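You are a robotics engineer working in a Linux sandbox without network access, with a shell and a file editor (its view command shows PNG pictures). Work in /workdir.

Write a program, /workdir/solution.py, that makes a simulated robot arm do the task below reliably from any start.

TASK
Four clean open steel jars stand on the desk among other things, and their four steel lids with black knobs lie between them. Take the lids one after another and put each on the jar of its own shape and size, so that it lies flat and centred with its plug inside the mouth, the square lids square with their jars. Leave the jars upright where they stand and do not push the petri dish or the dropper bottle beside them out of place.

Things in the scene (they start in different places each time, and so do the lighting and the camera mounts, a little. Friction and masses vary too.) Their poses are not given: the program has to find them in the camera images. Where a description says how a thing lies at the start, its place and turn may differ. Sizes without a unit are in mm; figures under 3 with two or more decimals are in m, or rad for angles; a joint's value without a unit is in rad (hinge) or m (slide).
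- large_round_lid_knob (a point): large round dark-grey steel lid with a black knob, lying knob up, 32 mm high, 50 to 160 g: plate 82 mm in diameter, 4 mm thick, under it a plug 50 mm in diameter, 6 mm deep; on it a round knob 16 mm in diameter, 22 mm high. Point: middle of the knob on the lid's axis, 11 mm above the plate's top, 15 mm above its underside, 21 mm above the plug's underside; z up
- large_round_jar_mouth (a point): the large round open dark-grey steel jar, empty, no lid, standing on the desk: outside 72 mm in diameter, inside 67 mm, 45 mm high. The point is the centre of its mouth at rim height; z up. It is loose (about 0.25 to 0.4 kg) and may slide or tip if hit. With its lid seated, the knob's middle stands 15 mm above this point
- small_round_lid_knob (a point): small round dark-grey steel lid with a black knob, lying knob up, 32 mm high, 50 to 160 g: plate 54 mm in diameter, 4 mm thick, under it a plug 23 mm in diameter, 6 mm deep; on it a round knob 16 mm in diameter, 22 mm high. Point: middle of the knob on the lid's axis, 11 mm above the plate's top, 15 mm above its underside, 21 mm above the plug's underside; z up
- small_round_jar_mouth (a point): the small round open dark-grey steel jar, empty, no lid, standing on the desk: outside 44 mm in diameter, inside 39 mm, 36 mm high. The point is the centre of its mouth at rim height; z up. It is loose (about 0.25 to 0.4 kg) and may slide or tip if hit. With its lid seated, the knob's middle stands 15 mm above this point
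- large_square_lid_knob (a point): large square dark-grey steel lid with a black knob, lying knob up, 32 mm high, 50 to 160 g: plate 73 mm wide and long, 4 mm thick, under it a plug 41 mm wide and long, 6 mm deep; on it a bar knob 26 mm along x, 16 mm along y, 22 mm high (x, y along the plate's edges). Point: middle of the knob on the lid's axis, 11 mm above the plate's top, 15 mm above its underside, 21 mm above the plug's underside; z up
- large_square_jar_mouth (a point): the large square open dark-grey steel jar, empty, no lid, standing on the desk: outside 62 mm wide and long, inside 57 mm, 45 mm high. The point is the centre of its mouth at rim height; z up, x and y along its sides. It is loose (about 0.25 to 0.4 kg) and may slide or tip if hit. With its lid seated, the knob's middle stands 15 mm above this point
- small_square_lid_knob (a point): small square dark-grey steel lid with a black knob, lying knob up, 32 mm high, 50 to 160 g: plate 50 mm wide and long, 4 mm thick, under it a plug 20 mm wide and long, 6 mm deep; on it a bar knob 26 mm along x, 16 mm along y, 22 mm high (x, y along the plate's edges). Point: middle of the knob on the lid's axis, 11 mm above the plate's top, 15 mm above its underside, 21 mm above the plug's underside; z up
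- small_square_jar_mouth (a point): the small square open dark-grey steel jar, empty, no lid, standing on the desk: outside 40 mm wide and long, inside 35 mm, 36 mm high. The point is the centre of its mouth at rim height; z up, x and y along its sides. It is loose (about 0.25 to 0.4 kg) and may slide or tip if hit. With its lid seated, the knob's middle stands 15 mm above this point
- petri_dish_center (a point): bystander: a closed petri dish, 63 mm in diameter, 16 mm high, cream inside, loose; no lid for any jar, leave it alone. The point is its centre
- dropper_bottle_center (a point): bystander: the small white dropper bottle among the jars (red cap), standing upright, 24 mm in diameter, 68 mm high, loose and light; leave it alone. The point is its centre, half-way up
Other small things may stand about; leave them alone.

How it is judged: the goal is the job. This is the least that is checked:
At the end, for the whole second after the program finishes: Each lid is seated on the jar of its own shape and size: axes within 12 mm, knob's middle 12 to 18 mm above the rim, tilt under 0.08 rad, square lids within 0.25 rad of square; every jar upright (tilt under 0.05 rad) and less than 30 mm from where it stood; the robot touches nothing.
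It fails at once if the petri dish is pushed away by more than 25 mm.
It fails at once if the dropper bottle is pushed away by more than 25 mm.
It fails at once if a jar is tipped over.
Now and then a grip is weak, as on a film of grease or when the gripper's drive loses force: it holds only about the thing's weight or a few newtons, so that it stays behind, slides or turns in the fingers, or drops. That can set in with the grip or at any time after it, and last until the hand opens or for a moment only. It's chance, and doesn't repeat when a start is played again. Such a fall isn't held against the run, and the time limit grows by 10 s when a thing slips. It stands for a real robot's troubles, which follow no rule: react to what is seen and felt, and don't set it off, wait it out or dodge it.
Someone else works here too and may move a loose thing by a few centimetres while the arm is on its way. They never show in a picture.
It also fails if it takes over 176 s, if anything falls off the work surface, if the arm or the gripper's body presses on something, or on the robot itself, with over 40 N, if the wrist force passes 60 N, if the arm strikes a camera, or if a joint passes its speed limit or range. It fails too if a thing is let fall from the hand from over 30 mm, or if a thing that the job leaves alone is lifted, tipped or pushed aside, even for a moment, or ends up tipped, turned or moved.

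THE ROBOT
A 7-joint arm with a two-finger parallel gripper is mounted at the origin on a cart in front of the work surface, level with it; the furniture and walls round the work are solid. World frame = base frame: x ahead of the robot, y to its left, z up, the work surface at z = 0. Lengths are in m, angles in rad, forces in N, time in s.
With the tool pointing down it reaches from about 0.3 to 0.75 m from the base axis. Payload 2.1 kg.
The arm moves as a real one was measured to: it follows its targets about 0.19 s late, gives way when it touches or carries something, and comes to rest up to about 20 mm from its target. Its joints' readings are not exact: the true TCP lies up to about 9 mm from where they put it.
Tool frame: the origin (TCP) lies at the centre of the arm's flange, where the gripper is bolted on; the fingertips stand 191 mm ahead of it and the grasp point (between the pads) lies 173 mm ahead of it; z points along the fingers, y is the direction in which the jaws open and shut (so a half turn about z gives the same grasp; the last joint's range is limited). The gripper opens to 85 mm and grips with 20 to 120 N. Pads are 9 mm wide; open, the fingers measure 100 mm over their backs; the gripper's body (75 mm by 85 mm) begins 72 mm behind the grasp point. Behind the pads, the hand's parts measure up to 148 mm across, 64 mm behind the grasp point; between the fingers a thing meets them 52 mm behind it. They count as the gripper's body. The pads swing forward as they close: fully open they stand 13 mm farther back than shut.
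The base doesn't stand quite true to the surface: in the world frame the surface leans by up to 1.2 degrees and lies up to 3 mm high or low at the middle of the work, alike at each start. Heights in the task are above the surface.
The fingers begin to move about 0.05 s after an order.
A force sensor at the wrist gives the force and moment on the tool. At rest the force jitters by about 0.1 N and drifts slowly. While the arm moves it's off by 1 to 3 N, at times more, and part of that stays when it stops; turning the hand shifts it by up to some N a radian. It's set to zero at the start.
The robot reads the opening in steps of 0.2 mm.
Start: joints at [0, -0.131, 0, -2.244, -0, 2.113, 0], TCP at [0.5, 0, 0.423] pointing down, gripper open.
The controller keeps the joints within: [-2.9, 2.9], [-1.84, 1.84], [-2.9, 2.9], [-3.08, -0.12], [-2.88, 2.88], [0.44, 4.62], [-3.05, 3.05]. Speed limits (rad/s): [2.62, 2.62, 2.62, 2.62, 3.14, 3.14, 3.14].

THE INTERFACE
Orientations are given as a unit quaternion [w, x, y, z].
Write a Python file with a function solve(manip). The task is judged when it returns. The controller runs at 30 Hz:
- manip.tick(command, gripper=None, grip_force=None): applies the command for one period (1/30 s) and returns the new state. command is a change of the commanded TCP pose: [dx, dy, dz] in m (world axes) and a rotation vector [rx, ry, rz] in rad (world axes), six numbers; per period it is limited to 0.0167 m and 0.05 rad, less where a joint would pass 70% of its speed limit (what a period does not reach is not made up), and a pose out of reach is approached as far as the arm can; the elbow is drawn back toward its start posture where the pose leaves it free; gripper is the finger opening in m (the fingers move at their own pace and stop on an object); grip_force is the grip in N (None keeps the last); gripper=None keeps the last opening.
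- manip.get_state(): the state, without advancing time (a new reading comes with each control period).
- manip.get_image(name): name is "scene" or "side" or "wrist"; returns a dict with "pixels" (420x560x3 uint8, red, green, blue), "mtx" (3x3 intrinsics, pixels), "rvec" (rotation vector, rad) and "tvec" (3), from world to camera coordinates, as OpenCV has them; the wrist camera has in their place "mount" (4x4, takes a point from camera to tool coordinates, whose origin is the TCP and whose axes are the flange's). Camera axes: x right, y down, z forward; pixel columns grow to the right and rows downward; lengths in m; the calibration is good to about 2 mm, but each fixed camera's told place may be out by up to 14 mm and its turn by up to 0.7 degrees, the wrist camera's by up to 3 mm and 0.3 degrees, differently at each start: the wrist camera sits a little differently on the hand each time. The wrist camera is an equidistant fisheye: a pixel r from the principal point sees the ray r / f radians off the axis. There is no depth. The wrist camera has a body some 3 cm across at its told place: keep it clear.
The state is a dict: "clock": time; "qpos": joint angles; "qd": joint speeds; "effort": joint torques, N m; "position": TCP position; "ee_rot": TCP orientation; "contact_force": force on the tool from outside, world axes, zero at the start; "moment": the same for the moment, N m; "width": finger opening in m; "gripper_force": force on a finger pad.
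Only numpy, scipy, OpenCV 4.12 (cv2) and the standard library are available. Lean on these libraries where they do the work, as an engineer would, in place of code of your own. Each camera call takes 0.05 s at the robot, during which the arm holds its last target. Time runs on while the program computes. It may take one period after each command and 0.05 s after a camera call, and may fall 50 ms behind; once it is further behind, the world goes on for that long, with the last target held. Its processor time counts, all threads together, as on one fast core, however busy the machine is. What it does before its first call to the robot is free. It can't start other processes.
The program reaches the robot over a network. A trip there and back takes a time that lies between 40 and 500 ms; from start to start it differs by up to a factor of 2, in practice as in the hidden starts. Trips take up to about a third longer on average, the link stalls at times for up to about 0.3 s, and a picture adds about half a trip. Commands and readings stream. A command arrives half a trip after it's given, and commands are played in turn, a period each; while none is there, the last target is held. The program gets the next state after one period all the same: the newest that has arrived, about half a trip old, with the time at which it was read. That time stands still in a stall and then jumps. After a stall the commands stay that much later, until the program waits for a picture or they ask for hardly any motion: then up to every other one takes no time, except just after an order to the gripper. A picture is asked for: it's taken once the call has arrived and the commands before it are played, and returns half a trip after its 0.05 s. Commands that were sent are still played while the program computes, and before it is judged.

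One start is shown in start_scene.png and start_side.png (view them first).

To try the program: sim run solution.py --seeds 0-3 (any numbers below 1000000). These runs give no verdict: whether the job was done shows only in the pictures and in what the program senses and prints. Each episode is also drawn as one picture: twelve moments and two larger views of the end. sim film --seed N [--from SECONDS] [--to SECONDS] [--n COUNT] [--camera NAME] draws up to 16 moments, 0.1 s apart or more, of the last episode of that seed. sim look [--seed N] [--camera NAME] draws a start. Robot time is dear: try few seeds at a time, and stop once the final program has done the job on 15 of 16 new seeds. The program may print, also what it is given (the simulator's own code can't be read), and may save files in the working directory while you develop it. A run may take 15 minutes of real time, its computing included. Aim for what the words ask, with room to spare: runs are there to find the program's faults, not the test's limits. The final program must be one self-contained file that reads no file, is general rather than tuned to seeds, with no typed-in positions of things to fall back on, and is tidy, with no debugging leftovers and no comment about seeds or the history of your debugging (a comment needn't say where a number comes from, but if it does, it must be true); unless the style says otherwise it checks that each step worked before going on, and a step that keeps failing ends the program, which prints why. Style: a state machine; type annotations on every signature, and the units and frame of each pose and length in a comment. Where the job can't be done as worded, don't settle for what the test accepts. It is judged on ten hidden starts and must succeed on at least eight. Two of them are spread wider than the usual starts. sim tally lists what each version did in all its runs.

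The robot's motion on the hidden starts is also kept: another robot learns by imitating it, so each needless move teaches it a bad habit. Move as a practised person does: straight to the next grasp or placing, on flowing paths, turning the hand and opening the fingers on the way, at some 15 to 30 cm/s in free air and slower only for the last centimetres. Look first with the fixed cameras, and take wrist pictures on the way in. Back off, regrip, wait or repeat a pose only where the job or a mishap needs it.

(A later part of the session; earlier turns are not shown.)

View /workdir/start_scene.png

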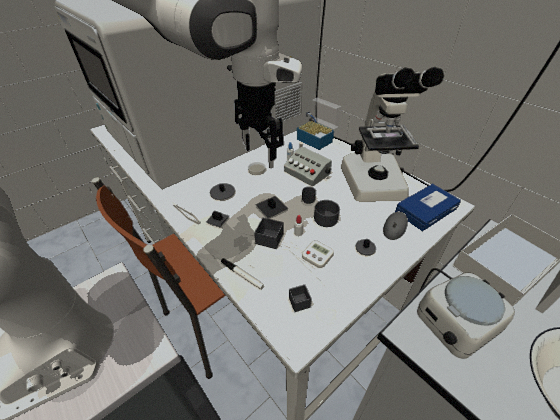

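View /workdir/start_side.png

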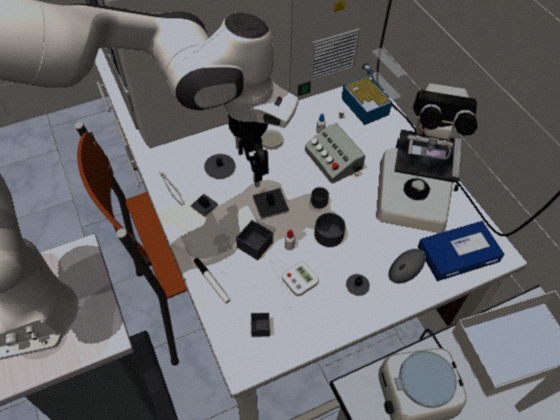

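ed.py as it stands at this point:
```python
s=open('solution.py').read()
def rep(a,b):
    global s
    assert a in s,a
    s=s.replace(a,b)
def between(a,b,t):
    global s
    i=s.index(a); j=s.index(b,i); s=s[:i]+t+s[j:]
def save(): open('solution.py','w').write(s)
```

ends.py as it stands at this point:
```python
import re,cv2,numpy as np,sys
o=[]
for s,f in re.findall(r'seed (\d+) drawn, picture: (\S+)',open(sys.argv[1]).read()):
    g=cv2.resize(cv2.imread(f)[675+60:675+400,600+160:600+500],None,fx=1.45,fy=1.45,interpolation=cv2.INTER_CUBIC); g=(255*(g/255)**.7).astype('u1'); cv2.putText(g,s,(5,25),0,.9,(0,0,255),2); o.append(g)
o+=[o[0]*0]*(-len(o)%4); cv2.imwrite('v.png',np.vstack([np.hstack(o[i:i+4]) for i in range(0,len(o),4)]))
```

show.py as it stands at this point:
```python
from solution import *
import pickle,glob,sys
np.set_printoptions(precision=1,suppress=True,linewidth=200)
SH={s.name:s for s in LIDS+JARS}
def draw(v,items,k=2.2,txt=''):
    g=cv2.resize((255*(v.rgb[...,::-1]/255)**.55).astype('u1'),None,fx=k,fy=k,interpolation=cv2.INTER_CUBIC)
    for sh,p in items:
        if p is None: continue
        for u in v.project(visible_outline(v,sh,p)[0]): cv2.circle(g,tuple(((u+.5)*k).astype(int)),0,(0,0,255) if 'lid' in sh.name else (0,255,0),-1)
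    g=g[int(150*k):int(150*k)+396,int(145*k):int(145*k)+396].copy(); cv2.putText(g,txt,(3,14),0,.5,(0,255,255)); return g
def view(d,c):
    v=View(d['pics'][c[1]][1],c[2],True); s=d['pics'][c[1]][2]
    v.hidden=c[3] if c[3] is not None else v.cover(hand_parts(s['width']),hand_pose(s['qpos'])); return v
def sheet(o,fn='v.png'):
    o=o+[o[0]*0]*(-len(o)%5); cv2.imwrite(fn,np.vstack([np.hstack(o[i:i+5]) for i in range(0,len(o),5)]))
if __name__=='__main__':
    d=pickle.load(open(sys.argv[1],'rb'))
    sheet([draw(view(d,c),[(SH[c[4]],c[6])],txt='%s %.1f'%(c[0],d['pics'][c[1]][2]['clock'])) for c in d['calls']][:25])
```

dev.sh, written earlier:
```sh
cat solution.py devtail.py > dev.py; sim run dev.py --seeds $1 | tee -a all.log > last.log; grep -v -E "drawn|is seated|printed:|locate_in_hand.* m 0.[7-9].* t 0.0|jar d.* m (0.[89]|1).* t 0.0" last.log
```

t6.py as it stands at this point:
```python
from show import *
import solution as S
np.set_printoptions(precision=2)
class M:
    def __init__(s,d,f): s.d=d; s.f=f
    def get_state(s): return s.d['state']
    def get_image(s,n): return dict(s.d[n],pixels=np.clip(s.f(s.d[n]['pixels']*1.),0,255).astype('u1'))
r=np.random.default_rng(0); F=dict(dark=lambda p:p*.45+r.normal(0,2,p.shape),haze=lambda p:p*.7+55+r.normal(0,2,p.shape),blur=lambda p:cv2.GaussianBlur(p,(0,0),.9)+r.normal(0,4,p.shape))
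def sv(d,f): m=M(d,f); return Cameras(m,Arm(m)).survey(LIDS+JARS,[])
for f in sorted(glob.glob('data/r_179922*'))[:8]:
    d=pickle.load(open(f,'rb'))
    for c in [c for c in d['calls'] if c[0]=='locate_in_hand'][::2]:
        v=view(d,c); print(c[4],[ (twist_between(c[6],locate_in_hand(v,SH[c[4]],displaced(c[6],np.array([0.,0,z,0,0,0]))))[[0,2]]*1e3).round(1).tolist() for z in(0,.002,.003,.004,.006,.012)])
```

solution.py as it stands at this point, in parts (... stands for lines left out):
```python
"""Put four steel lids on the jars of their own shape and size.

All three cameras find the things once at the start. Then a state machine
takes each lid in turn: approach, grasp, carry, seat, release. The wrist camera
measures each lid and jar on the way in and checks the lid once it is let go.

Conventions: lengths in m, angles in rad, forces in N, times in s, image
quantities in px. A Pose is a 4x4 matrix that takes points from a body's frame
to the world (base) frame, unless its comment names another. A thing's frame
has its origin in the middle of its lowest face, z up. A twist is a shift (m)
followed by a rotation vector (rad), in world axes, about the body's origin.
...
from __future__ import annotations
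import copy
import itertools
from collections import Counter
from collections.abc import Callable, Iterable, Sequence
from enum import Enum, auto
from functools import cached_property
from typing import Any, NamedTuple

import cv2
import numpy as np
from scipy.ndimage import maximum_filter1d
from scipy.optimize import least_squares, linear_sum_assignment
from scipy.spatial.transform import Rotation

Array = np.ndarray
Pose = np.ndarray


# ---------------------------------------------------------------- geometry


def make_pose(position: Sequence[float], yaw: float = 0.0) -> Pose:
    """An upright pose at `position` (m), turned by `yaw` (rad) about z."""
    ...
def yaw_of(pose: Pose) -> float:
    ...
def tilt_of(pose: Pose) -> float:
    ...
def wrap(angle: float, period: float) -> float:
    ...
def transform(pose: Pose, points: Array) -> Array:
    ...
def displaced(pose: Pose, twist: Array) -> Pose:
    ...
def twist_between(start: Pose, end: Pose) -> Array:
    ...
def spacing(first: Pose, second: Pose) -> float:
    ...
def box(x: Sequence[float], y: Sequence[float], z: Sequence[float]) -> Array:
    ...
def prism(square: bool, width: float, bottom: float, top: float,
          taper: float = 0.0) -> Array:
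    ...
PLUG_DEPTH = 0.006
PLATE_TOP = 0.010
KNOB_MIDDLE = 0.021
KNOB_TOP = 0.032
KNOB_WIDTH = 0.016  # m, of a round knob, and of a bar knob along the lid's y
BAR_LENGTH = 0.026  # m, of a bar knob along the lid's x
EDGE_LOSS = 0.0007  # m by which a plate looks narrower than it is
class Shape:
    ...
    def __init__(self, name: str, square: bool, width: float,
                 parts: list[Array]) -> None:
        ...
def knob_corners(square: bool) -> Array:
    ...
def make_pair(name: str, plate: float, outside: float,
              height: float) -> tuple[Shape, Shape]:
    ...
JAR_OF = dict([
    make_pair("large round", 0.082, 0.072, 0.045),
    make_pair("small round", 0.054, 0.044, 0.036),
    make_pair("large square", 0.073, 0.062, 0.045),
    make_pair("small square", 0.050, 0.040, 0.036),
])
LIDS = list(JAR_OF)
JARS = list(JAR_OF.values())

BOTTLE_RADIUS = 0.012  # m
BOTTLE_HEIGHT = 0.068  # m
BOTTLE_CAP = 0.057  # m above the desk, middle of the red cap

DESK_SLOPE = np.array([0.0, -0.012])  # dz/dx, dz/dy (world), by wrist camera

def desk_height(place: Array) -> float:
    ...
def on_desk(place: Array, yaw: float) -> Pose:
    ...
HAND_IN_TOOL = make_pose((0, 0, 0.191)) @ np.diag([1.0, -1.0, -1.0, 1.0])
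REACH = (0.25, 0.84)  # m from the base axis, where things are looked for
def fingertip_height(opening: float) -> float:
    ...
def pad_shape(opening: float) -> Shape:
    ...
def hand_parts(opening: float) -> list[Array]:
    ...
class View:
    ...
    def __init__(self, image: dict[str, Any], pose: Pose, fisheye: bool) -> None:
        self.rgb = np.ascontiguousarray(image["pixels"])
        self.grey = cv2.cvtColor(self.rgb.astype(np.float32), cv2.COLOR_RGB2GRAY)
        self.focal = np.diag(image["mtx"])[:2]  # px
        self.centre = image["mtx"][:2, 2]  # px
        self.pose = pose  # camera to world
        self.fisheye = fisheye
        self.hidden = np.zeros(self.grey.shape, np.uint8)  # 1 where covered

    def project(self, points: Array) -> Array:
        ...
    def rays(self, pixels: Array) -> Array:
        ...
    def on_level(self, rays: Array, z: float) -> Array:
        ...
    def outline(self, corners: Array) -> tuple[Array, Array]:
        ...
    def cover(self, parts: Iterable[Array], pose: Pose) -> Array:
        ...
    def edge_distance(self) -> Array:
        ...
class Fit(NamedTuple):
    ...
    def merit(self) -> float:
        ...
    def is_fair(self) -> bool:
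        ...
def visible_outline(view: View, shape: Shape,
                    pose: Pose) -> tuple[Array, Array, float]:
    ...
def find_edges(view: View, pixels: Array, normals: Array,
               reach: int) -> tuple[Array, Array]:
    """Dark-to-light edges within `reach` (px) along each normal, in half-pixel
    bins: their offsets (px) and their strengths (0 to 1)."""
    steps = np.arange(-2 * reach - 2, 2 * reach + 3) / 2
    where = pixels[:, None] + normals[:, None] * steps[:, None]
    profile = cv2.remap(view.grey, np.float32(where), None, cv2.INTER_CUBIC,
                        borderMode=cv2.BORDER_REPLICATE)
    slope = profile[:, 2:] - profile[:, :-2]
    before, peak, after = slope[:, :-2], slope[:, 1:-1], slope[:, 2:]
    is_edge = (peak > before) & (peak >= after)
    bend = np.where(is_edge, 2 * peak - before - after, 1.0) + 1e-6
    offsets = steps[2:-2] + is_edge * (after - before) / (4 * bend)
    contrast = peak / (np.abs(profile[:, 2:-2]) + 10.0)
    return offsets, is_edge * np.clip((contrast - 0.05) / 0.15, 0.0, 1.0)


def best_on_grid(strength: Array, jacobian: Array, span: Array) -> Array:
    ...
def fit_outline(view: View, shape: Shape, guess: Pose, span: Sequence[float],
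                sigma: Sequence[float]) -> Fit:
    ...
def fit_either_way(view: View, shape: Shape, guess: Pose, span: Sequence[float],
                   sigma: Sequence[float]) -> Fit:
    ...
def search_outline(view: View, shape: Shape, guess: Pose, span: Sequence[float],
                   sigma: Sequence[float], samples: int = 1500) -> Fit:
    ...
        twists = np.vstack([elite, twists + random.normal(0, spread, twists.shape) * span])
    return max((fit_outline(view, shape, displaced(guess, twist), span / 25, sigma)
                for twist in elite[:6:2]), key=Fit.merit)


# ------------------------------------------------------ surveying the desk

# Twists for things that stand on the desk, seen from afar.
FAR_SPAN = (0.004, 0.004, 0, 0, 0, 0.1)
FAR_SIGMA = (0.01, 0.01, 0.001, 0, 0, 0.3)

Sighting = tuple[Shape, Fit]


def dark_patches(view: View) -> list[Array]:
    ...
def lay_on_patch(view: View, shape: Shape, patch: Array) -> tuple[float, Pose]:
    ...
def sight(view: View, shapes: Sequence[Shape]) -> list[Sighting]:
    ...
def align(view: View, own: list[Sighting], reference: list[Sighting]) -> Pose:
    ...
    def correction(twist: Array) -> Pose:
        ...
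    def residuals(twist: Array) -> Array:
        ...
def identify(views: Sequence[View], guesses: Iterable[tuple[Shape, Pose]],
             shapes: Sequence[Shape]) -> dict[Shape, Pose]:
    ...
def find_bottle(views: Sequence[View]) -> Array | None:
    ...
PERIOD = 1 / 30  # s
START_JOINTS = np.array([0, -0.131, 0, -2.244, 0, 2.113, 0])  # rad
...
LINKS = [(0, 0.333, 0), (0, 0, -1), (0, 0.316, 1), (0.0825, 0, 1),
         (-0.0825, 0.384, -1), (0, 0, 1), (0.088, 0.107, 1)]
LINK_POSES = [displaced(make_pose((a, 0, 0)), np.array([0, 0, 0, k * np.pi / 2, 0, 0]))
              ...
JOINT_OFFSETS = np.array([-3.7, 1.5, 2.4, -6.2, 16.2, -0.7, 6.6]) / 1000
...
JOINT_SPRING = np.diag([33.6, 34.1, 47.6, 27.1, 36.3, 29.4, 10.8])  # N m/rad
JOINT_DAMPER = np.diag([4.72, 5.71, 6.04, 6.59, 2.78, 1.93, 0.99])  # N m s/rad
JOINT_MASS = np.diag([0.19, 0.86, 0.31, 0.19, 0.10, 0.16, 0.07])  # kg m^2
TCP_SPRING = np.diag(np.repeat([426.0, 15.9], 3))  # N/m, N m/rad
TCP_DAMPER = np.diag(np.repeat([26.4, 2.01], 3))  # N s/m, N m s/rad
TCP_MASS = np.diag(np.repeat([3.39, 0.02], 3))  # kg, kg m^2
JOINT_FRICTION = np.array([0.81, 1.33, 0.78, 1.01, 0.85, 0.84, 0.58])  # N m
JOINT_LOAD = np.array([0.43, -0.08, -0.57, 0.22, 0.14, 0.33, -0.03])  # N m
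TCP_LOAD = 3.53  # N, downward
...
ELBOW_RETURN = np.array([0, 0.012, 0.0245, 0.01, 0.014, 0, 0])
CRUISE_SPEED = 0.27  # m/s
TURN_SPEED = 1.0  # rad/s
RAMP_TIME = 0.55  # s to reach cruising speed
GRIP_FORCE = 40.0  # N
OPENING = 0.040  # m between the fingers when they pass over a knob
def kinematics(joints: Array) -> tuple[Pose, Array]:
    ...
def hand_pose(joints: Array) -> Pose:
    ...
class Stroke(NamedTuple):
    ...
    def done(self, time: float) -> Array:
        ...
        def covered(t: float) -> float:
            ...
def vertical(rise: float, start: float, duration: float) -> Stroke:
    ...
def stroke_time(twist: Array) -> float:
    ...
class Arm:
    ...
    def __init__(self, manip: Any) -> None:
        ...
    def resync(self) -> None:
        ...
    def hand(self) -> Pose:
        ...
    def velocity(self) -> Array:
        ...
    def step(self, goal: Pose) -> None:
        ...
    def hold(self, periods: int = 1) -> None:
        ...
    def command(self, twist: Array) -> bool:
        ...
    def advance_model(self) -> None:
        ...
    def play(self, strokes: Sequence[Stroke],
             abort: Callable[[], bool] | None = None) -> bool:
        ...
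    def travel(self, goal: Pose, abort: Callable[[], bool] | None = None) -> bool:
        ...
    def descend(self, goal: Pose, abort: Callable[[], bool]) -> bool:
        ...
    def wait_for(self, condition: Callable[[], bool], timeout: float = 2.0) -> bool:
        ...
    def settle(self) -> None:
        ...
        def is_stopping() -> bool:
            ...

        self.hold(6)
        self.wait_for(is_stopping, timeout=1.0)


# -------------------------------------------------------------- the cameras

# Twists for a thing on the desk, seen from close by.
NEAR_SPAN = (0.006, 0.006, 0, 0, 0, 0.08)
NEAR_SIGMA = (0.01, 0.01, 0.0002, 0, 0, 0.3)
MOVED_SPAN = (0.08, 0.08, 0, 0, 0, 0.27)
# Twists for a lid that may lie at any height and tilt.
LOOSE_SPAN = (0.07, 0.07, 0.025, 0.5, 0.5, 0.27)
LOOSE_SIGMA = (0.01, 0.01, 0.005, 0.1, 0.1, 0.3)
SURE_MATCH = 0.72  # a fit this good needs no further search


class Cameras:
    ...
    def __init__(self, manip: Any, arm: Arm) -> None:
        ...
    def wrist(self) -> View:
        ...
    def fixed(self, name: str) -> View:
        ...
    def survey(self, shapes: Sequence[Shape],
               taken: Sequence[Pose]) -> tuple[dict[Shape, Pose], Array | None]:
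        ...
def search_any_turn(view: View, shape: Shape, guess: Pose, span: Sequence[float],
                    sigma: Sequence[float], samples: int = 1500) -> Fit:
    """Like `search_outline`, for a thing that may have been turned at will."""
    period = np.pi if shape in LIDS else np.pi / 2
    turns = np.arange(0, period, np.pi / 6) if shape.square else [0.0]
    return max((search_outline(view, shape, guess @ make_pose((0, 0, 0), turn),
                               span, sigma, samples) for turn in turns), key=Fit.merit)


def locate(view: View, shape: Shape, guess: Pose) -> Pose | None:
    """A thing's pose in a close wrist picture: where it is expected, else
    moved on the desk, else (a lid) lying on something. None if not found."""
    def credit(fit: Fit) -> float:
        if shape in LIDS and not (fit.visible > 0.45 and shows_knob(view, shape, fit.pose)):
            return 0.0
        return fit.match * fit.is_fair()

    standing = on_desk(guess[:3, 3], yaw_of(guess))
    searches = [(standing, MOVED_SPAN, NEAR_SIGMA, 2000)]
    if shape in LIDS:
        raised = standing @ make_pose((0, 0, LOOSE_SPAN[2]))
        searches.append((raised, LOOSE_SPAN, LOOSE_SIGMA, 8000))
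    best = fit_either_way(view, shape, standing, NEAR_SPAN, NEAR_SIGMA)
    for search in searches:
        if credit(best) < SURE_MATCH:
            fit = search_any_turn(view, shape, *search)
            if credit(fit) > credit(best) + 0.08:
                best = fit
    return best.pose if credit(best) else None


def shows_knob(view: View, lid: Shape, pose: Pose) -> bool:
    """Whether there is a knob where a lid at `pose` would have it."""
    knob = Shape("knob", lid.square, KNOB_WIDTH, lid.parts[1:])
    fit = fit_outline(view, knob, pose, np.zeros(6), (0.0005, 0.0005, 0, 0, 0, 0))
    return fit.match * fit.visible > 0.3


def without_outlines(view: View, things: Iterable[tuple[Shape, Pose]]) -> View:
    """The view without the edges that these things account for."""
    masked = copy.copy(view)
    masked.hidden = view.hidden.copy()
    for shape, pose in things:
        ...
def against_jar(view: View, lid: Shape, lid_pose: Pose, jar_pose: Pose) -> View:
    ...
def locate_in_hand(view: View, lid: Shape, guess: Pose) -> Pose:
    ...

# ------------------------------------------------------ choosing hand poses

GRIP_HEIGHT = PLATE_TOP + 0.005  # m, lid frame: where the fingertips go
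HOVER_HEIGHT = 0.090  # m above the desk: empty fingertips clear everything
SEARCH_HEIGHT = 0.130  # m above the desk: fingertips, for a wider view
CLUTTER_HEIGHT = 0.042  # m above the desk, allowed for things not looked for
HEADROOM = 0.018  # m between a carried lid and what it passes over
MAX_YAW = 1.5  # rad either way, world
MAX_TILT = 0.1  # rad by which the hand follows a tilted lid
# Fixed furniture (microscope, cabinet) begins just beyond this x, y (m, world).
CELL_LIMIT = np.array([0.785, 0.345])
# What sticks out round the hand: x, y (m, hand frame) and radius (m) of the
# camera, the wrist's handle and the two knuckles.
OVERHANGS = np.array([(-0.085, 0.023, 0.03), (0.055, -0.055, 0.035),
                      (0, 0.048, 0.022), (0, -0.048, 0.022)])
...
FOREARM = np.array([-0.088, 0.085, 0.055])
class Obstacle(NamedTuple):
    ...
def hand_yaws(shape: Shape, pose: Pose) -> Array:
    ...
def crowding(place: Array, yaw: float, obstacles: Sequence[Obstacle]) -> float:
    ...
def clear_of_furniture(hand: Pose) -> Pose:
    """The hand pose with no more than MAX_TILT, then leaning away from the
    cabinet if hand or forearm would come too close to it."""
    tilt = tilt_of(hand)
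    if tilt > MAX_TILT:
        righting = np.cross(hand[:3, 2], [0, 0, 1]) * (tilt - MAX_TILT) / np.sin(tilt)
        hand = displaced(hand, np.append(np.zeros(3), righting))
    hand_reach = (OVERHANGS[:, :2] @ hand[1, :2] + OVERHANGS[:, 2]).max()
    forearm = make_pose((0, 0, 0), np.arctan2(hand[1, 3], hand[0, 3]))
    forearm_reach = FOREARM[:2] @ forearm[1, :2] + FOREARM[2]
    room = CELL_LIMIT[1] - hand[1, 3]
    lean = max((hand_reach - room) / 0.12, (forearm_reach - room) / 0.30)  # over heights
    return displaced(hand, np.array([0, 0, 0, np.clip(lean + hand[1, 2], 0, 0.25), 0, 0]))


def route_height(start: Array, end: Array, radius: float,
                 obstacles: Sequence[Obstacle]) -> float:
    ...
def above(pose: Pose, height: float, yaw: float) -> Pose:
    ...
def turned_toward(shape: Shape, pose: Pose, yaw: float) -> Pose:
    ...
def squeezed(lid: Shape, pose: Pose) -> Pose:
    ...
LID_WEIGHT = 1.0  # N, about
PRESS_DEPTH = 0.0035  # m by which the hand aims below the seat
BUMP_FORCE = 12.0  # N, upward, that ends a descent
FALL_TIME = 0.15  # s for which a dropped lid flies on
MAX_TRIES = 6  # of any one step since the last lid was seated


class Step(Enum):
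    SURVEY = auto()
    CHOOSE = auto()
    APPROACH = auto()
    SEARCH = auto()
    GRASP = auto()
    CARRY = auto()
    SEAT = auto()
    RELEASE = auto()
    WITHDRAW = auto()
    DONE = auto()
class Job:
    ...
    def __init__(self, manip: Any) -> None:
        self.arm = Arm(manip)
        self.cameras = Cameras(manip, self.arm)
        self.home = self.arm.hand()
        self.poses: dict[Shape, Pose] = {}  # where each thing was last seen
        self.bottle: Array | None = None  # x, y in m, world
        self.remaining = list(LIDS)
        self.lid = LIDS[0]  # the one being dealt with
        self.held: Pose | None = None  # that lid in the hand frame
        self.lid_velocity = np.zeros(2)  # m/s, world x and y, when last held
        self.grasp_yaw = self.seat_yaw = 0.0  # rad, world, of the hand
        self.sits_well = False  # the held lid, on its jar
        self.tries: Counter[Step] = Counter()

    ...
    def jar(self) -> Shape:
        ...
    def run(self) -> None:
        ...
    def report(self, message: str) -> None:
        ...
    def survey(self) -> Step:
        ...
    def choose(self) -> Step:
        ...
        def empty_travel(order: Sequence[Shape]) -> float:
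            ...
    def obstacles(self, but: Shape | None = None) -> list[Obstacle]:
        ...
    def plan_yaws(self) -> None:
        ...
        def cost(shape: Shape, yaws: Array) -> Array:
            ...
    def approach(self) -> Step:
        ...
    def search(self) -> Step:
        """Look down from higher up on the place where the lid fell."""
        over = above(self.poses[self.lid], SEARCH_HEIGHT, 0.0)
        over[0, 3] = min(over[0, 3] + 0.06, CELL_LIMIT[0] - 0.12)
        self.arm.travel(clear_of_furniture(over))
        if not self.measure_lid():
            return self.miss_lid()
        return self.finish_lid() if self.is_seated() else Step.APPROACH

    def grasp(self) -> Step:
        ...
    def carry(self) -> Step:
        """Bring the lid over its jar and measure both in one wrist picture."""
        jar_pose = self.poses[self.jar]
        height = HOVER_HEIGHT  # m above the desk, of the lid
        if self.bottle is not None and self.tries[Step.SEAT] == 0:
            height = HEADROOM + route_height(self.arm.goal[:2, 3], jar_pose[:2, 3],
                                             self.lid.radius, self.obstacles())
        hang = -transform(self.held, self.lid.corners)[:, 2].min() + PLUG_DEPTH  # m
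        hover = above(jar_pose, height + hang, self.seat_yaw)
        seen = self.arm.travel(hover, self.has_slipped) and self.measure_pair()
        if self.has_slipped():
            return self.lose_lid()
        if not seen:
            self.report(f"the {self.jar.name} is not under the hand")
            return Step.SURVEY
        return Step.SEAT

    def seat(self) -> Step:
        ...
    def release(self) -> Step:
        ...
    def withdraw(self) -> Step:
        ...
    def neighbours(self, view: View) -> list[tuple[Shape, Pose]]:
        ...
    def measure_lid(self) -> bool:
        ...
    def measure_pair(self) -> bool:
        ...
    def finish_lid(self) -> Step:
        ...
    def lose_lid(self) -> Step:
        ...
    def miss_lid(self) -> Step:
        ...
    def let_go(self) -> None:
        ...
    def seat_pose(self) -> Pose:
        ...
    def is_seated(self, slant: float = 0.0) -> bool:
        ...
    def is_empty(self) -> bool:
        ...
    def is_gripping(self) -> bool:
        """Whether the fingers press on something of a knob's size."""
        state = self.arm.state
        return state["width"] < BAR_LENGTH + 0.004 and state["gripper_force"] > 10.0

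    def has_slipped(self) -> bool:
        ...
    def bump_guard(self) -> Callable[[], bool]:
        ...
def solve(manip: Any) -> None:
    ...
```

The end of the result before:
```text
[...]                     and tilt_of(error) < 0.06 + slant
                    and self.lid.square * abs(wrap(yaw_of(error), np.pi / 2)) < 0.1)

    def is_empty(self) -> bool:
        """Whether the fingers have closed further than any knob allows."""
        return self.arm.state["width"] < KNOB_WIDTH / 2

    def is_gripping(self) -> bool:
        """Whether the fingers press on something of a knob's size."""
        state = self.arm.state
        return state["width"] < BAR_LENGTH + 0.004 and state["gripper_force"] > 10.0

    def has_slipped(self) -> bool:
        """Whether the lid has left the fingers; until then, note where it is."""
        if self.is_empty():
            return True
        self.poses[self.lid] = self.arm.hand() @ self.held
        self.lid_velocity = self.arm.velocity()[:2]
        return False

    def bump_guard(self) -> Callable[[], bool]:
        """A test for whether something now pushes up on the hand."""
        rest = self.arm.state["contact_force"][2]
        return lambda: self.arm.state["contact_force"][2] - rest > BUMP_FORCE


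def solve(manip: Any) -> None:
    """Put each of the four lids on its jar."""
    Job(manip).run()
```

```bash
cd /workdir; python3 - <<'E'
from ed import *
rep("HEADROOM = 0.018","HEADROOM = 0.020")
rep('state["gripper_force"] > 10.0','state["gripper_force"] > 2.0')
rep("self.home = self.arm.hand()\n","self.home = self.arm.hand()  # the hand's pose at the start\n")
rep("# Twists for a thing on the desk, seen from close by.","# Twists (m, rad; world) for a thing on the desk, seen from close by.")
rep("# Twists for a lid that may","# Twists (m, rad; world) for a lid that may")
rep("# Twists for things that stand","# Twists (m, rad; world) for things that stand")
rep("measures each lid and jar on the way in and checks the lid once it is let go.","measures each lid and jar on the way in and checks the seat before letting go.")
rep('''    lean = max((hand_reach - room) / 0.12, (forearm_reach - room) / 0.30)  # over heights
''','''    # The hand's parts are about 0.12 m above the fingertips, the forearm 0.3 m.
    lean = max((hand_reach - room) / 0.12, (forearm_reach - room) / 0.30)  # rad
''')
rep("    room = CELL_LIMIT[1] - hand[1, 3]\n","    room = CELL_LIMIT[1] - hand[1, 3]  # m along the world's y, like the reaches\n")
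rep('''        over[0, 3] = min(''','''        # The camera sits on the base's side of the hand, so go a little beyond.
        over[0, 3] = min(''')
rep("+ PLUG_DEPTH  # m\n","+ PLUG_DEPTH\n")
rep("        hang = -transform","        # How far (m) the lid hangs below the fingertips.\n        hang = -transform")
rep("class Step(Enum):\n",'class Step(Enum):\n    """The states of the job."""\n\n')
save()
import ast
t=ast.parse(open('solution.py').read())
for n in ast.walk(t):
    if isinstance(n,ast.FunctionDef) and (n.returns is None or any(a.annotation is None and a.arg!='self' for a in n.args.args)): print('unannotated',n.name)
import re,collections
c=collections.Counter(re.findall(r'\w+',open('solution.py').read()))
print([n.name for n in ast.walk(t) if isinstance(n,(ast.FunctionDef,ast.alias)) and c[n.name]<2],[k for k in c if k.isupper() and c[k]<2])
E
sim run solution.py --seeds 100-107 > f1.log; grep -v -E "drawn|printed" f1.log; python3 ends.py f1.log
```

View /workdir/v.png

```text
['annotations', 'numpy'] ['JARS', 'COLOR_RGB2GRAY', 'CV_32F', 'DIST_L2', 'INTER_CUBIC', 'BORDER_REPLICATE', 'MORPH_OPEN', 'RETR_LIST', 'CHAIN_APPROX_SIMPLE', 'CC_STAT_AREA', 'PID']
seed 100: ran (45.56 s, 0.47 s of it while the program computed)
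  peaks (forces smoothed over 0.04 s; joint_speed as a share of its limit): {'wrist_N': 5.42, 'joint_speed': 0.39}
      11.5 s  the large round lid is seated, 1.2 mm off centre
      21.5 s  the large square lid is seated, 2.3 mm off centre
      33.0 s  the small round lid is seated, 0.9 mm off centre
      42.7 s  the small square lid is seated, 1.2 mm off centre
      43.9 s  all four jars are closed
seed 101: ran (44.97 s, 0.38 s of it while the program computed)
  peaks (forces smoothed over 0.04 s; joint_speed as a share of its limit): {'wrist_N': 6.83, 'joint_speed': 0.33}
      10.9 s  the small round lid is seated, 3.3 mm off centre
      21.1 s  the large round lid is seated, 2.3 mm off centre
      31.2 s  the small square lid is seated, 2.5 mm off centre
      42.1 s  the large square lid is seated, 1.8 mm off centre
      43.2 s  all four jars are closed
seed 102: ran (48.04 s, 0.78 s of it while the program computed)
  peaks (forces smoothed over 0.04 s; joint_speed as a share of its limit): {'wrist_N': 4.82, 'joint_speed': 0.51}; upsets: ['large_round_lid was moved 26 mm at 3.3 s']
      11.7 s  the small square lid is seated, 1.5 mm off centre
      22.0 s  the large square lid is seated, 0.3 mm off centre
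      24.3 s  the large round lid lies 25 mm from where it was
      27.3 s  the large round lid slipped out of the fingers
      35.5 s  the large round lid is seated, 0.5 mm off centre
      45.2 s  the small round lid is seated, 1.6 mm off centre
      46.4 s  all four jars are closed
seed 103: ran (39.95 s, 0.45 s of it while the program computed)
  peaks (forces smoothed over 0.04 s; joint_speed as a share of its limit): {'wrist_N': 6.38, 'joint_speed': 0.42}; upsets: ['large_round_lid was moved 18 mm at 2.6 s']
       9.7 s  the small round lid is seated, 1.2 mm off centre
      12.4 s  the large round lid lies 18 mm from where it was
      19.9 s  the large round lid is seated, 3.3 mm off centre
      28.3 s  the small square lid is seated, 1.5 mm off centre
      37.4 s  the large square lid is seated, 2.2 mm off centre
      38.4 s  all four jars are closed
seed 104: ran (44.03 s, 0.53 s of it while the program computed)
  peaks (forces smoothed over 0.04 s; joint_speed as a share of its limit): {'wrist_N': 13.81, 'joint_speed': 0.35}
      11.7 s  the large square lid is seated, 1.7 mm off centre
      21.4 s  the small square lid is seated, 1.9 mm off centre
      30.9 s  the small round lid is seated, 1.0 mm off centre
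      41.2 s  the large round lid is seated, 1.6 mm off centre
      42.3 s  all four jars are closed
seed 105: ran (40.83 s, 0.46 s of it while the program computed)
  peaks (forces smoothed over 0.04 s; joint_speed as a share of its limit): {'wrist_N': 9.82, 'joint_speed': 0.4}; upsets: ['large_round_lid was moved 29 mm at 2.5 s']
      10.2 s  the small square lid is seated, 1.8 mm off centre
      20.1 s  the large square lid is seated, 2.1 mm off centre
      22.4 s  the large round lid lies 30 mm from where it was
      29.8 s  the large round lid is seated, 1.8 mm off centre
      38.2 s  the small round lid is seated, 0.5 mm off centre
      39.2 s  all four jars are closed
seed 106: ran (61.85 s, 2.22 s of it while the program computed)
  peaks (forces smoothed over 0.04 s; joint_speed as a share of its limit): {'wrist_N': 6.35, 'joint_speed': 0.46}
      11.4 s  the large square lid is seated, 2.0 mm off centre
      14.4 s  the small round lid does not lie knob up under the hand
      16.2 s  the survey does not show: large round jar, small square jar
      18.0 s  the small round lid does not lie knob up under the hand
      24.7 s  the small round lid does not lie knob up under the hand
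      26.5 s  the survey does not show: large round jar, small square jar
      28.4 s  the small round lid does not lie knob up under the hand
      41.2 s  the small round lid did not go into the mouth
      45.0 s  the small round lid did not go into the mouth
      48.8 s  the small round lid did not go into the mouth
      52.7 s  the small round lid did not go into the mouth
      56.5 s  the small round lid did not go into the mouth
      60.4 s  the small round lid did not go into the mouth
      60.4 s  giving up after 6 tries at CARRY; not seated: large round lid, small round lid, small square lid
seed 107: ran (60.57 s, 0.57 s of it while the program computed)
  peaks (forces smoothed over 0.04 s; joint_speed as a share of its limit): {'wrist_N': 9.65, 'joint_speed': 0.42}
      12.6 s  the large square lid is seated, 2.1 mm off centre
      22.5 s  the large round lid is seated, 1.6 mm off centre
      32.2 s  the small round lid is seated, 1.5 mm off centre
      38.3 s  the small square lid slipped out of the fingers
      47.4 s  the small square lid slipped out of the fingers
      57.2 s  the small square lid is seated, 2.3 mm off centre
      58.6 s  all four jars are closed
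8 run
```

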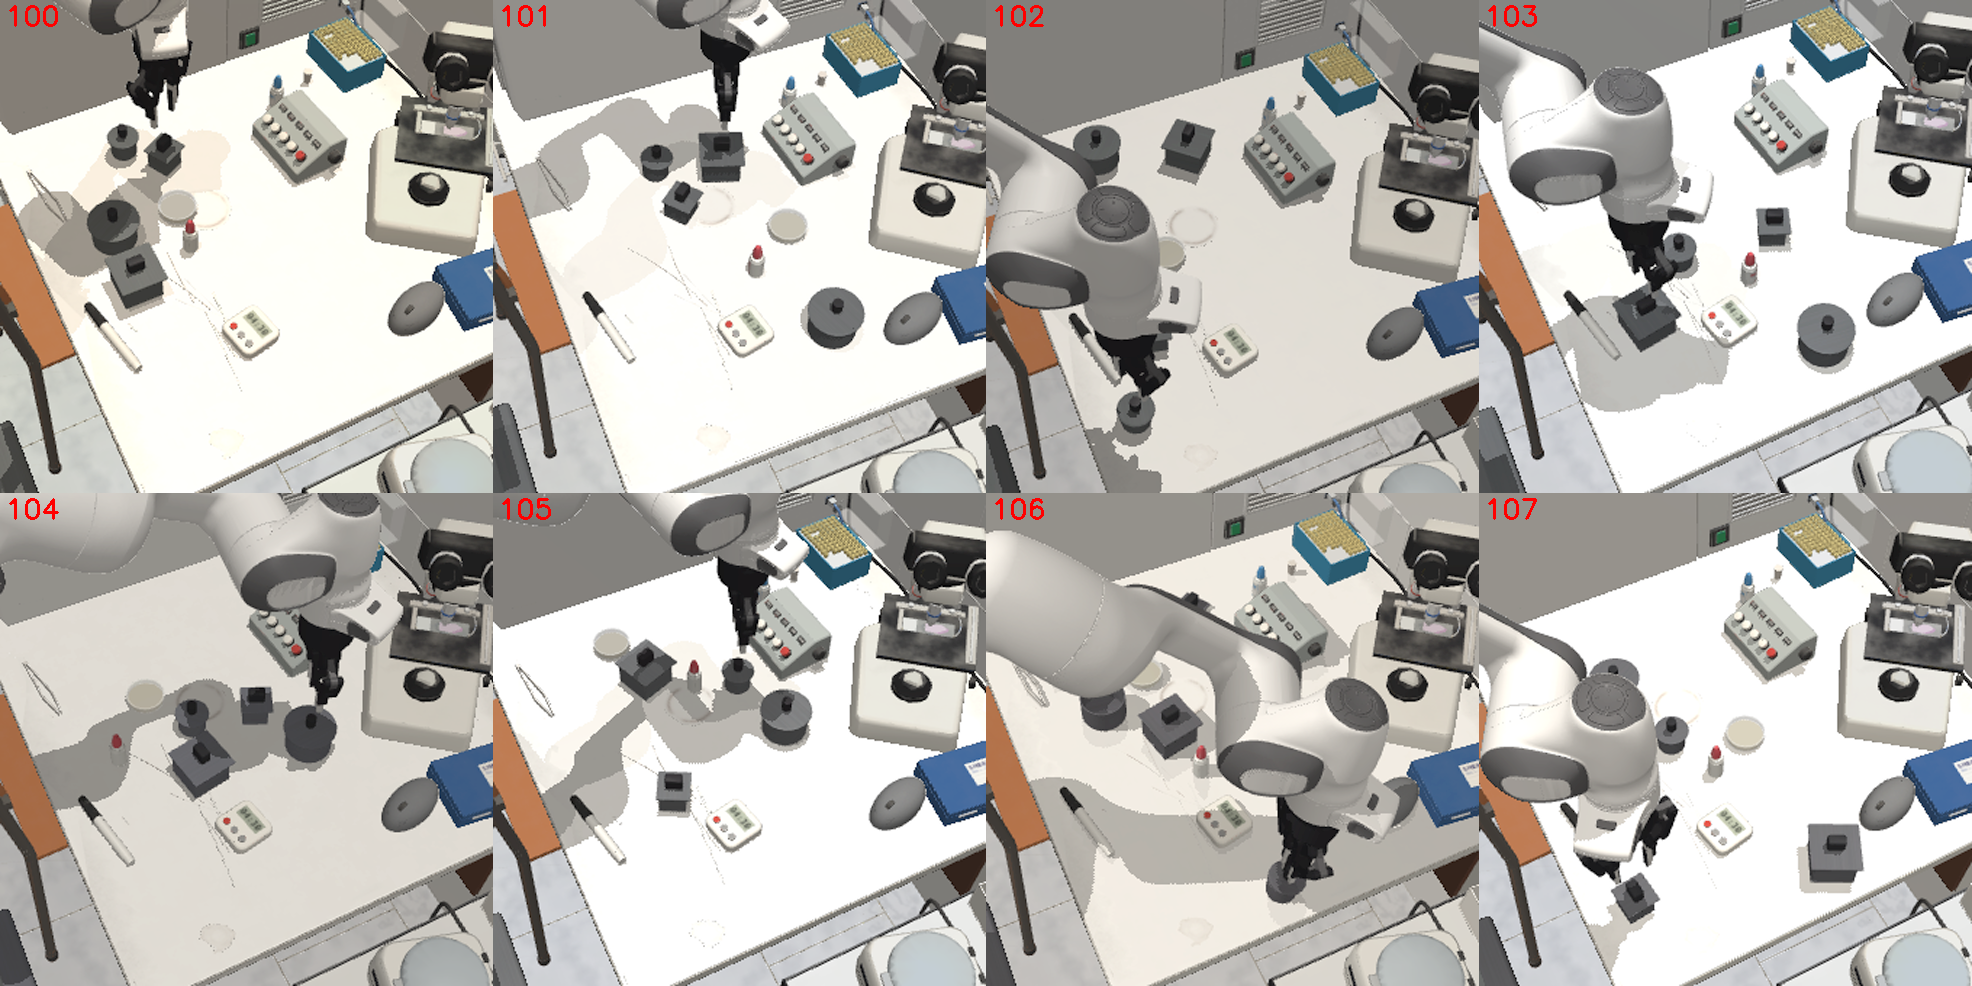

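```bash
cd /workdir; sh dev.sh 106 | head -60; python3 show.py $(grep -o 'data/r_.*pkl' last.log)
```

View /workdir/v.png

```text
seed 106: ran (45.94 s, 3.08 s of it while the program computed)
  peaks (forces smoothed over 0.04 s; joint_speed as a share of its limit): {'wrist_N': 5.14, 'joint_speed': 0.34}
           4.6 locate large square lid d [-0.2  2.   0.1 -0.   0.   3.1] m 0.81 v 1.00 t 0.04
           6.4 grasp lid in hand [ -0.1   0.3 -16. ] w 15.4 F 9 yaw -0.66 at [653.7  62.8]
          10.9 seat err [ 2.3 -0.2  0.2] tilt 0.005 yaw -0.002 fz 2.2 [533.4  11. ]
      14.4 s  the small round lid does not lie knob up under the hand
      16.2 s  the survey does not show: large round jar, small square jar
      18.0 s  the small round lid does not lie knob up under the hand
      24.8 s  the small round lid does not lie knob up under the hand
      26.7 s  the survey does not show: large round jar, small square jar
      28.6 s  the small round lid does not lie knob up under the hand
      35.1 s  the small round lid does not lie knob up under the hand
      36.9 s  the survey does not show: small square lid, large round jar, small square jar
      38.7 s  the small round lid does not lie knob up under the hand
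      42.5 s  giving up after 6 tries at APPROACH; not seated: large round lid, small round lid, small square lid
    data/r_1799222139013164763.pkl
1 run
```

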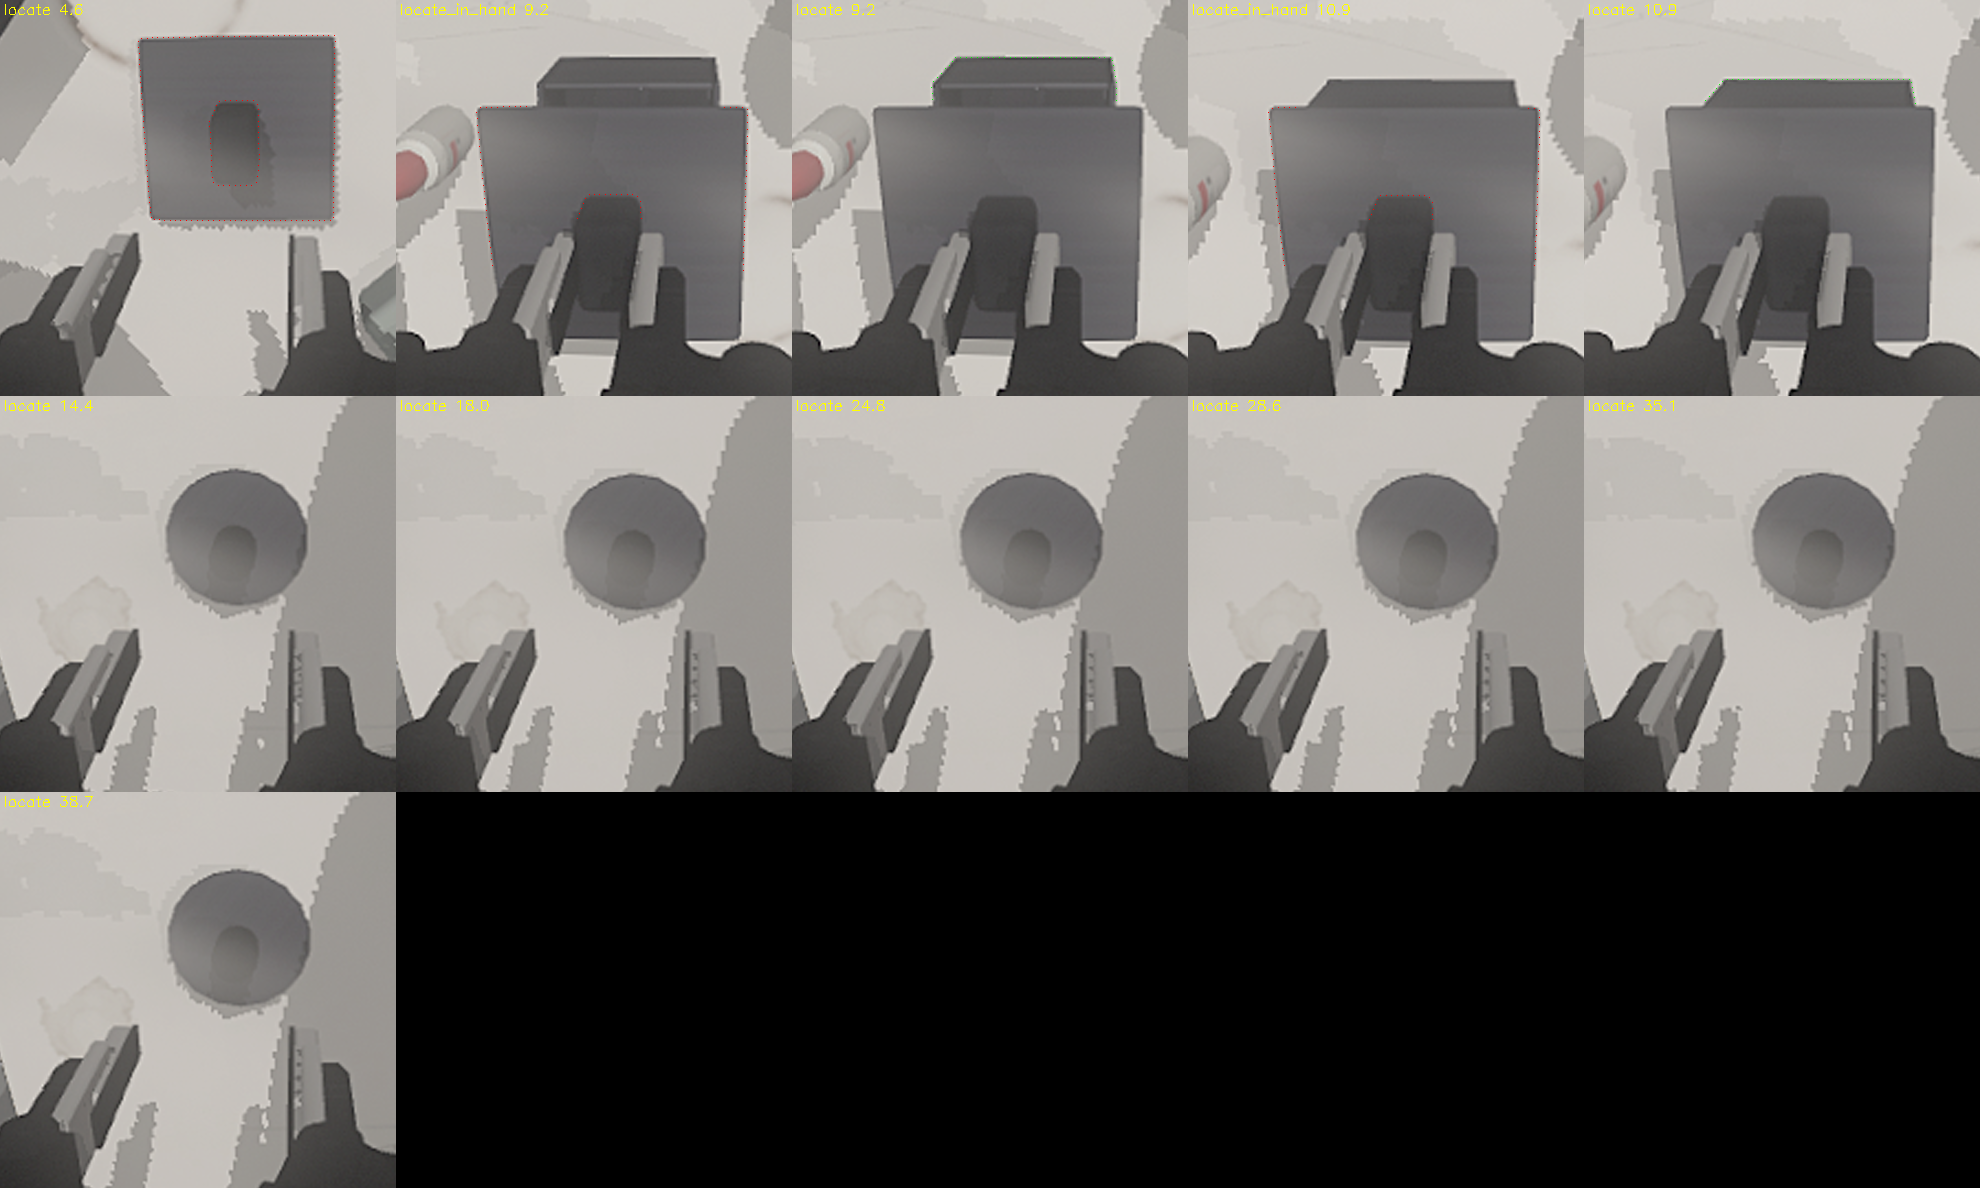

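```bash
cd /workdir; python3 - <<'E'
from ed import *
rep("JARS = list(JAR_OF.values())\n","")
rep('''        self.focal =''','''        self.noise = float(np.median(np.abs(np.diff(self.grey[::4]))))  # grey levels
        self.focal =''')
rep('''    contrast = peak / (np.abs(profile[:, 2:-2]) + 10.0)
''','''    # Contrast counts against the brightness, but a step that stands clear of
    # the noise is an edge even where a smudge on the lens veils it.
    contrast = peak / (np.clip(profile[:, 2:-2], 0.0, NOISEK * view.noise) + 10.0)
''')
between("def locate(view","def shows_knob",'''def locate(view: View, shape: Shape, guess: Pose) -> Pose | None:
    """A thing's pose in a close wrist picture: where it is expected, else
    moved on the desk, else (a lid) lying on something. None if not found.
    A lid that was last known off the desk has to show its knob."""
    standing = on_desk(guess[:3, 3], yaw_of(guess))
    fallen = shape in LIDS and guess[2, 3] - standing[2, 3] > 0.005

    def credit(fit: Fit, needs_knob: bool) -> float:
        if shape in LIDS and fit.visible < 0.45:
            return 0.0
        if needs_knob and not shows_knob(view, shape, fit.pose):
            return 0.0
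        return fit.match * fit.is_fair()

    searches = [(fallen, standing, MOVED_SPAN, NEAR_SIGMA, 2000)]
    if shape in LIDS:
        raised = standing @ make_pose((0, 0, LOOSE_SPAN[2]))
        searches.append((True, raised, LOOSE_SPAN, LOOSE_SIGMA, 8000))
    best = fit_either_way(view, shape, standing, NEAR_SPAN, NEAR_SIGMA)
    best_credit = credit(best, fallen)
    for needs_knob, *search in searches:
        if best_credit < SURE_MATCH:
            fit = search_any_turn(view, shape, *search)
            if credit(fit, needs_knob) > best_credit + 0.08:
                best, best_credit = fit, fit.match
    return best.pose if best_credit else None


''')
rep("Array = np.ndarray\n","NOISEK=25\nArray = np.ndarray\n")
save()
E
sed -i 's/^SH=/JARS=list(JAR_OF.values())\nSH=/' show.py
cat > t9.py <<'E'
from show import *
import solution as S
np.set_printoptions(precision=2)
S.NOISEK=float(sys.argv[1]); r=np.random.default_rng(1); Y,X=np.mgrid[:420,:560]
def smudge(v):
    a=.82*np.exp(-.5*(((X-r.uniform(200,290))/r.uniform(20,55))**2+((Y-r.uniform(190,270))/r.uniform(20,55))**2)).astype('f')
    v.grey=(v.grey*(1-a)+a*110+r.normal(0,.6,a.shape)*a).astype('f'); return v
R={};N=[]
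for f in sorted(glob.glob('data/r_179922*'))[:8]+['data/r_1799222139013164763.pkl']:
    d=pickle.load(open(f,'rb')); N.append([View(p[1],np.eye(4),0).noise for p in d['pics'][:3]])
    for c in d['calls']:
      sh=SH[c[4]]
      if c[6] is None:
        v=view(d,c); p=locate(v,sh,c[5]); print('106',p is not None and (fit_outline(v,sh,p,np.zeros(6),np.zeros(6)).match,shows_knob(v,sh,p))); continue
      for sm in(0,1):
        v=view(d,c); v=smudge(v) if sm else v; p=getattr(S,c[0])(v,sh,c[5])
        R.setdefault((c[0],c[4][-3:],sm),[]).append([np.nan]*4 if p is None else [spacing(p,c[6])*1e3,abs(p-c[6])[2,3]*1e3,tilt_of(np.linalg.inv(p)@c[6]),fit_outline(v,sh,p,np.zeros(6),np.zeros(6)).match])
print(np.array(N).T)
for k,x in R.items(): x=np.array(x); print(k,len(x),'lost',np.isnan(x[:,0]).sum(),'max',np.nanmax(x[:,:3],0),'match',np.nanpercentile(x[:,3],[0,10,50]))
E
for k in 1000 50 25 12; do OMP_NUM_THREADS=1 python3 t9.py $k > t9_$k.txt & done; wait; tail -n 20 t9_*.txt
```

```text
==> t9_1000.txt <==
106 (0.7115125014306003, False)
106 (0.6864071553724341, False)
106 (0.6953906520498283, False)
106 (0.69534054617408, False)
106 (0.7027527051449202, False)
106 (0.7033089379606713, False)
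[[2.77 2.7  2.7  2.71 2.74 2.64 2.74 2.67 2.72]
 [2.3  2.34 2.28 2.3  2.2  2.19 2.18 2.19 2.3 ]
 [0.77 0.71 0.7  0.7  0.7  0.7  0.7  0.7  0.7 ]]
('locate', 'lid', 0) 35 lost 0 max [0.01 0.   0.  ] match [0.76 0.82 0.87]
('locate', 'lid', 1) 35 lost 5 max [1.68 3.28 0.09] match [0.59 0.64 0.72]
('locate_in_hand', 'lid', 0) 66 lost 0 max [0.73 2.1  0.06] match [0.74 0.82 0.86]
('locate_in_hand', 'lid', 1) 66 lost 0 max [2.2  1.82 0.06] match [0.36 0.66 0.76]
('locate', 'jar', 0) 66 lost 0 max [0. 0. 0.] match [0.7  0.81 0.91]
('locate', 'jar', 1) 66 lost 1 max [0.13 0.   0.  ] match [0.58 0.76 0.89]

==> t9_12.txt <==
106 (0.8024989792515633, True)
106 (0.7769159182024169, True)
106 (0.7817816941939076, True)
106 (0.7886177366932887, True)
106 (0.7986788144799517, True)
106 (0.7951079314140126, True)
[[2.77 2.7  2.7  2.71 2.74 2.64 2.74 2.67 2.72]
 [2.3  2.34 2.28 2.3  2.2  2.19 2.18 2.19 2.3 ]
 [0.77 0.71 0.7  0.7  0.7  0.7  0.7  0.7  0.7 ]]
('locate', 'lid', 0) 35 lost 0 max [0.02 0.   0.  ] match [0.76 0.83 0.87]
('locate', 'lid', 1) 35 lost 0 max [0.05 0.01 0.  ] match [0.75 0.8  0.85]
('locate_in_hand', 'lid', 0) 66 lost 0 max [0.74 2.1  0.06] match [0.75 0.82 0.87]
('locate_in_hand', 'lid', 1) 66 lost 0 max [0.77 2.13 0.06] match [0.71 0.79 0.86]
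('locate', 'jar', 0) 66 lost 0 max [0.07 0.   0.  ] match [0.7  0.81 0.91]
('locate', 'jar', 1) 66 lost 0 max [0.07 0.   0.  ] match [0.7  0.8  0.91]

==> t9_25.txt <==
106 (0.7816263363026262, True)
106 (0.762373970376075, True)
106 (0.7683850349924292, True)
106 (0.7633172367752279, True)
106 (0.7822022718674324, True)
106 (0.7777434010132173, True)
[[2.77 2.7  2.7  2.71 2.74 2.64 2.74 2.67 2.72]
 [2.3  2.34 2.28 2.3  2.2  2.19 2.18 2.19 2.3 ]
 [0.77 0.71 0.7  0.7  0.7  0.7  0.7  0.7  0.7 ]]
('locate', 'lid', 0) 35 lost 0 max [0.02 0.   0.  ] match [0.76 0.83 0.87]
('locate', 'lid', 1) 35 lost 0 max [0.62 2.2  0.03] match [0.71 0.74 0.84]
('locate_in_hand', 'lid', 0) 66 lost 0 max [0.74 2.09 0.06] match [0.75 0.82 0.87]
('locate_in_hand', 'lid', 1) 66 lost 0 max [0.77 2.1  0.06] match [0.69 0.78 0.84]
('locate', 'jar', 0) 66 lost 0 max [0.07 0.   0.  ] match [0.7  0.81 0.91]
('locate', 'jar', 1) 66 lost 0 max [0.07 0.   0.  ] match [0.7  0.8  0.91]

==> t9_50.txt <==
106 (0.7482609412523444, True)
106 (0.7229852004981501, True)
106 (0.7267834146128264, True)
106 (0.7254718263899639, True)
106 (0.7324807734669854, True)
106 (0.7332618233430251, True)
[[2.77 2.7  2.7  2.71 2.74 2.64 2.74 2.67 2.72]
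 [2.3  2.34 2.28 2.3  2.2  2.19 2.18 2.19 2.3 ]
 [0.77 0.71 0.7  0.7  0.7  0.7  0.7  0.7  0.7 ]]
('locate', 'lid', 0) 35 lost 0 max [0.01 0.   0.  ] match [0.76 0.83 0.87]
('locate', 'lid', 1) 35 lost 0 max [0.07 0.03 0.  ] match [0.6  0.65 0.79]
('locate_in_hand', 'lid', 0) 66 lost 0 max [0.74 2.09 0.06] match [0.74 0.82 0.86]
('locate_in_hand', 'lid', 1) 66 lost 0 max [0.82 2.03 0.06] match [0.63 0.73 0.81]
('locate', 'jar', 0) 66 lost 0 max [0.08 0.   0.  ] match [0.7  0.81 0.91]
('locate', 'jar', 1) 66 lost 0 max [0.07 0.   0.  ] match [0.7  0.8  0.91]
```

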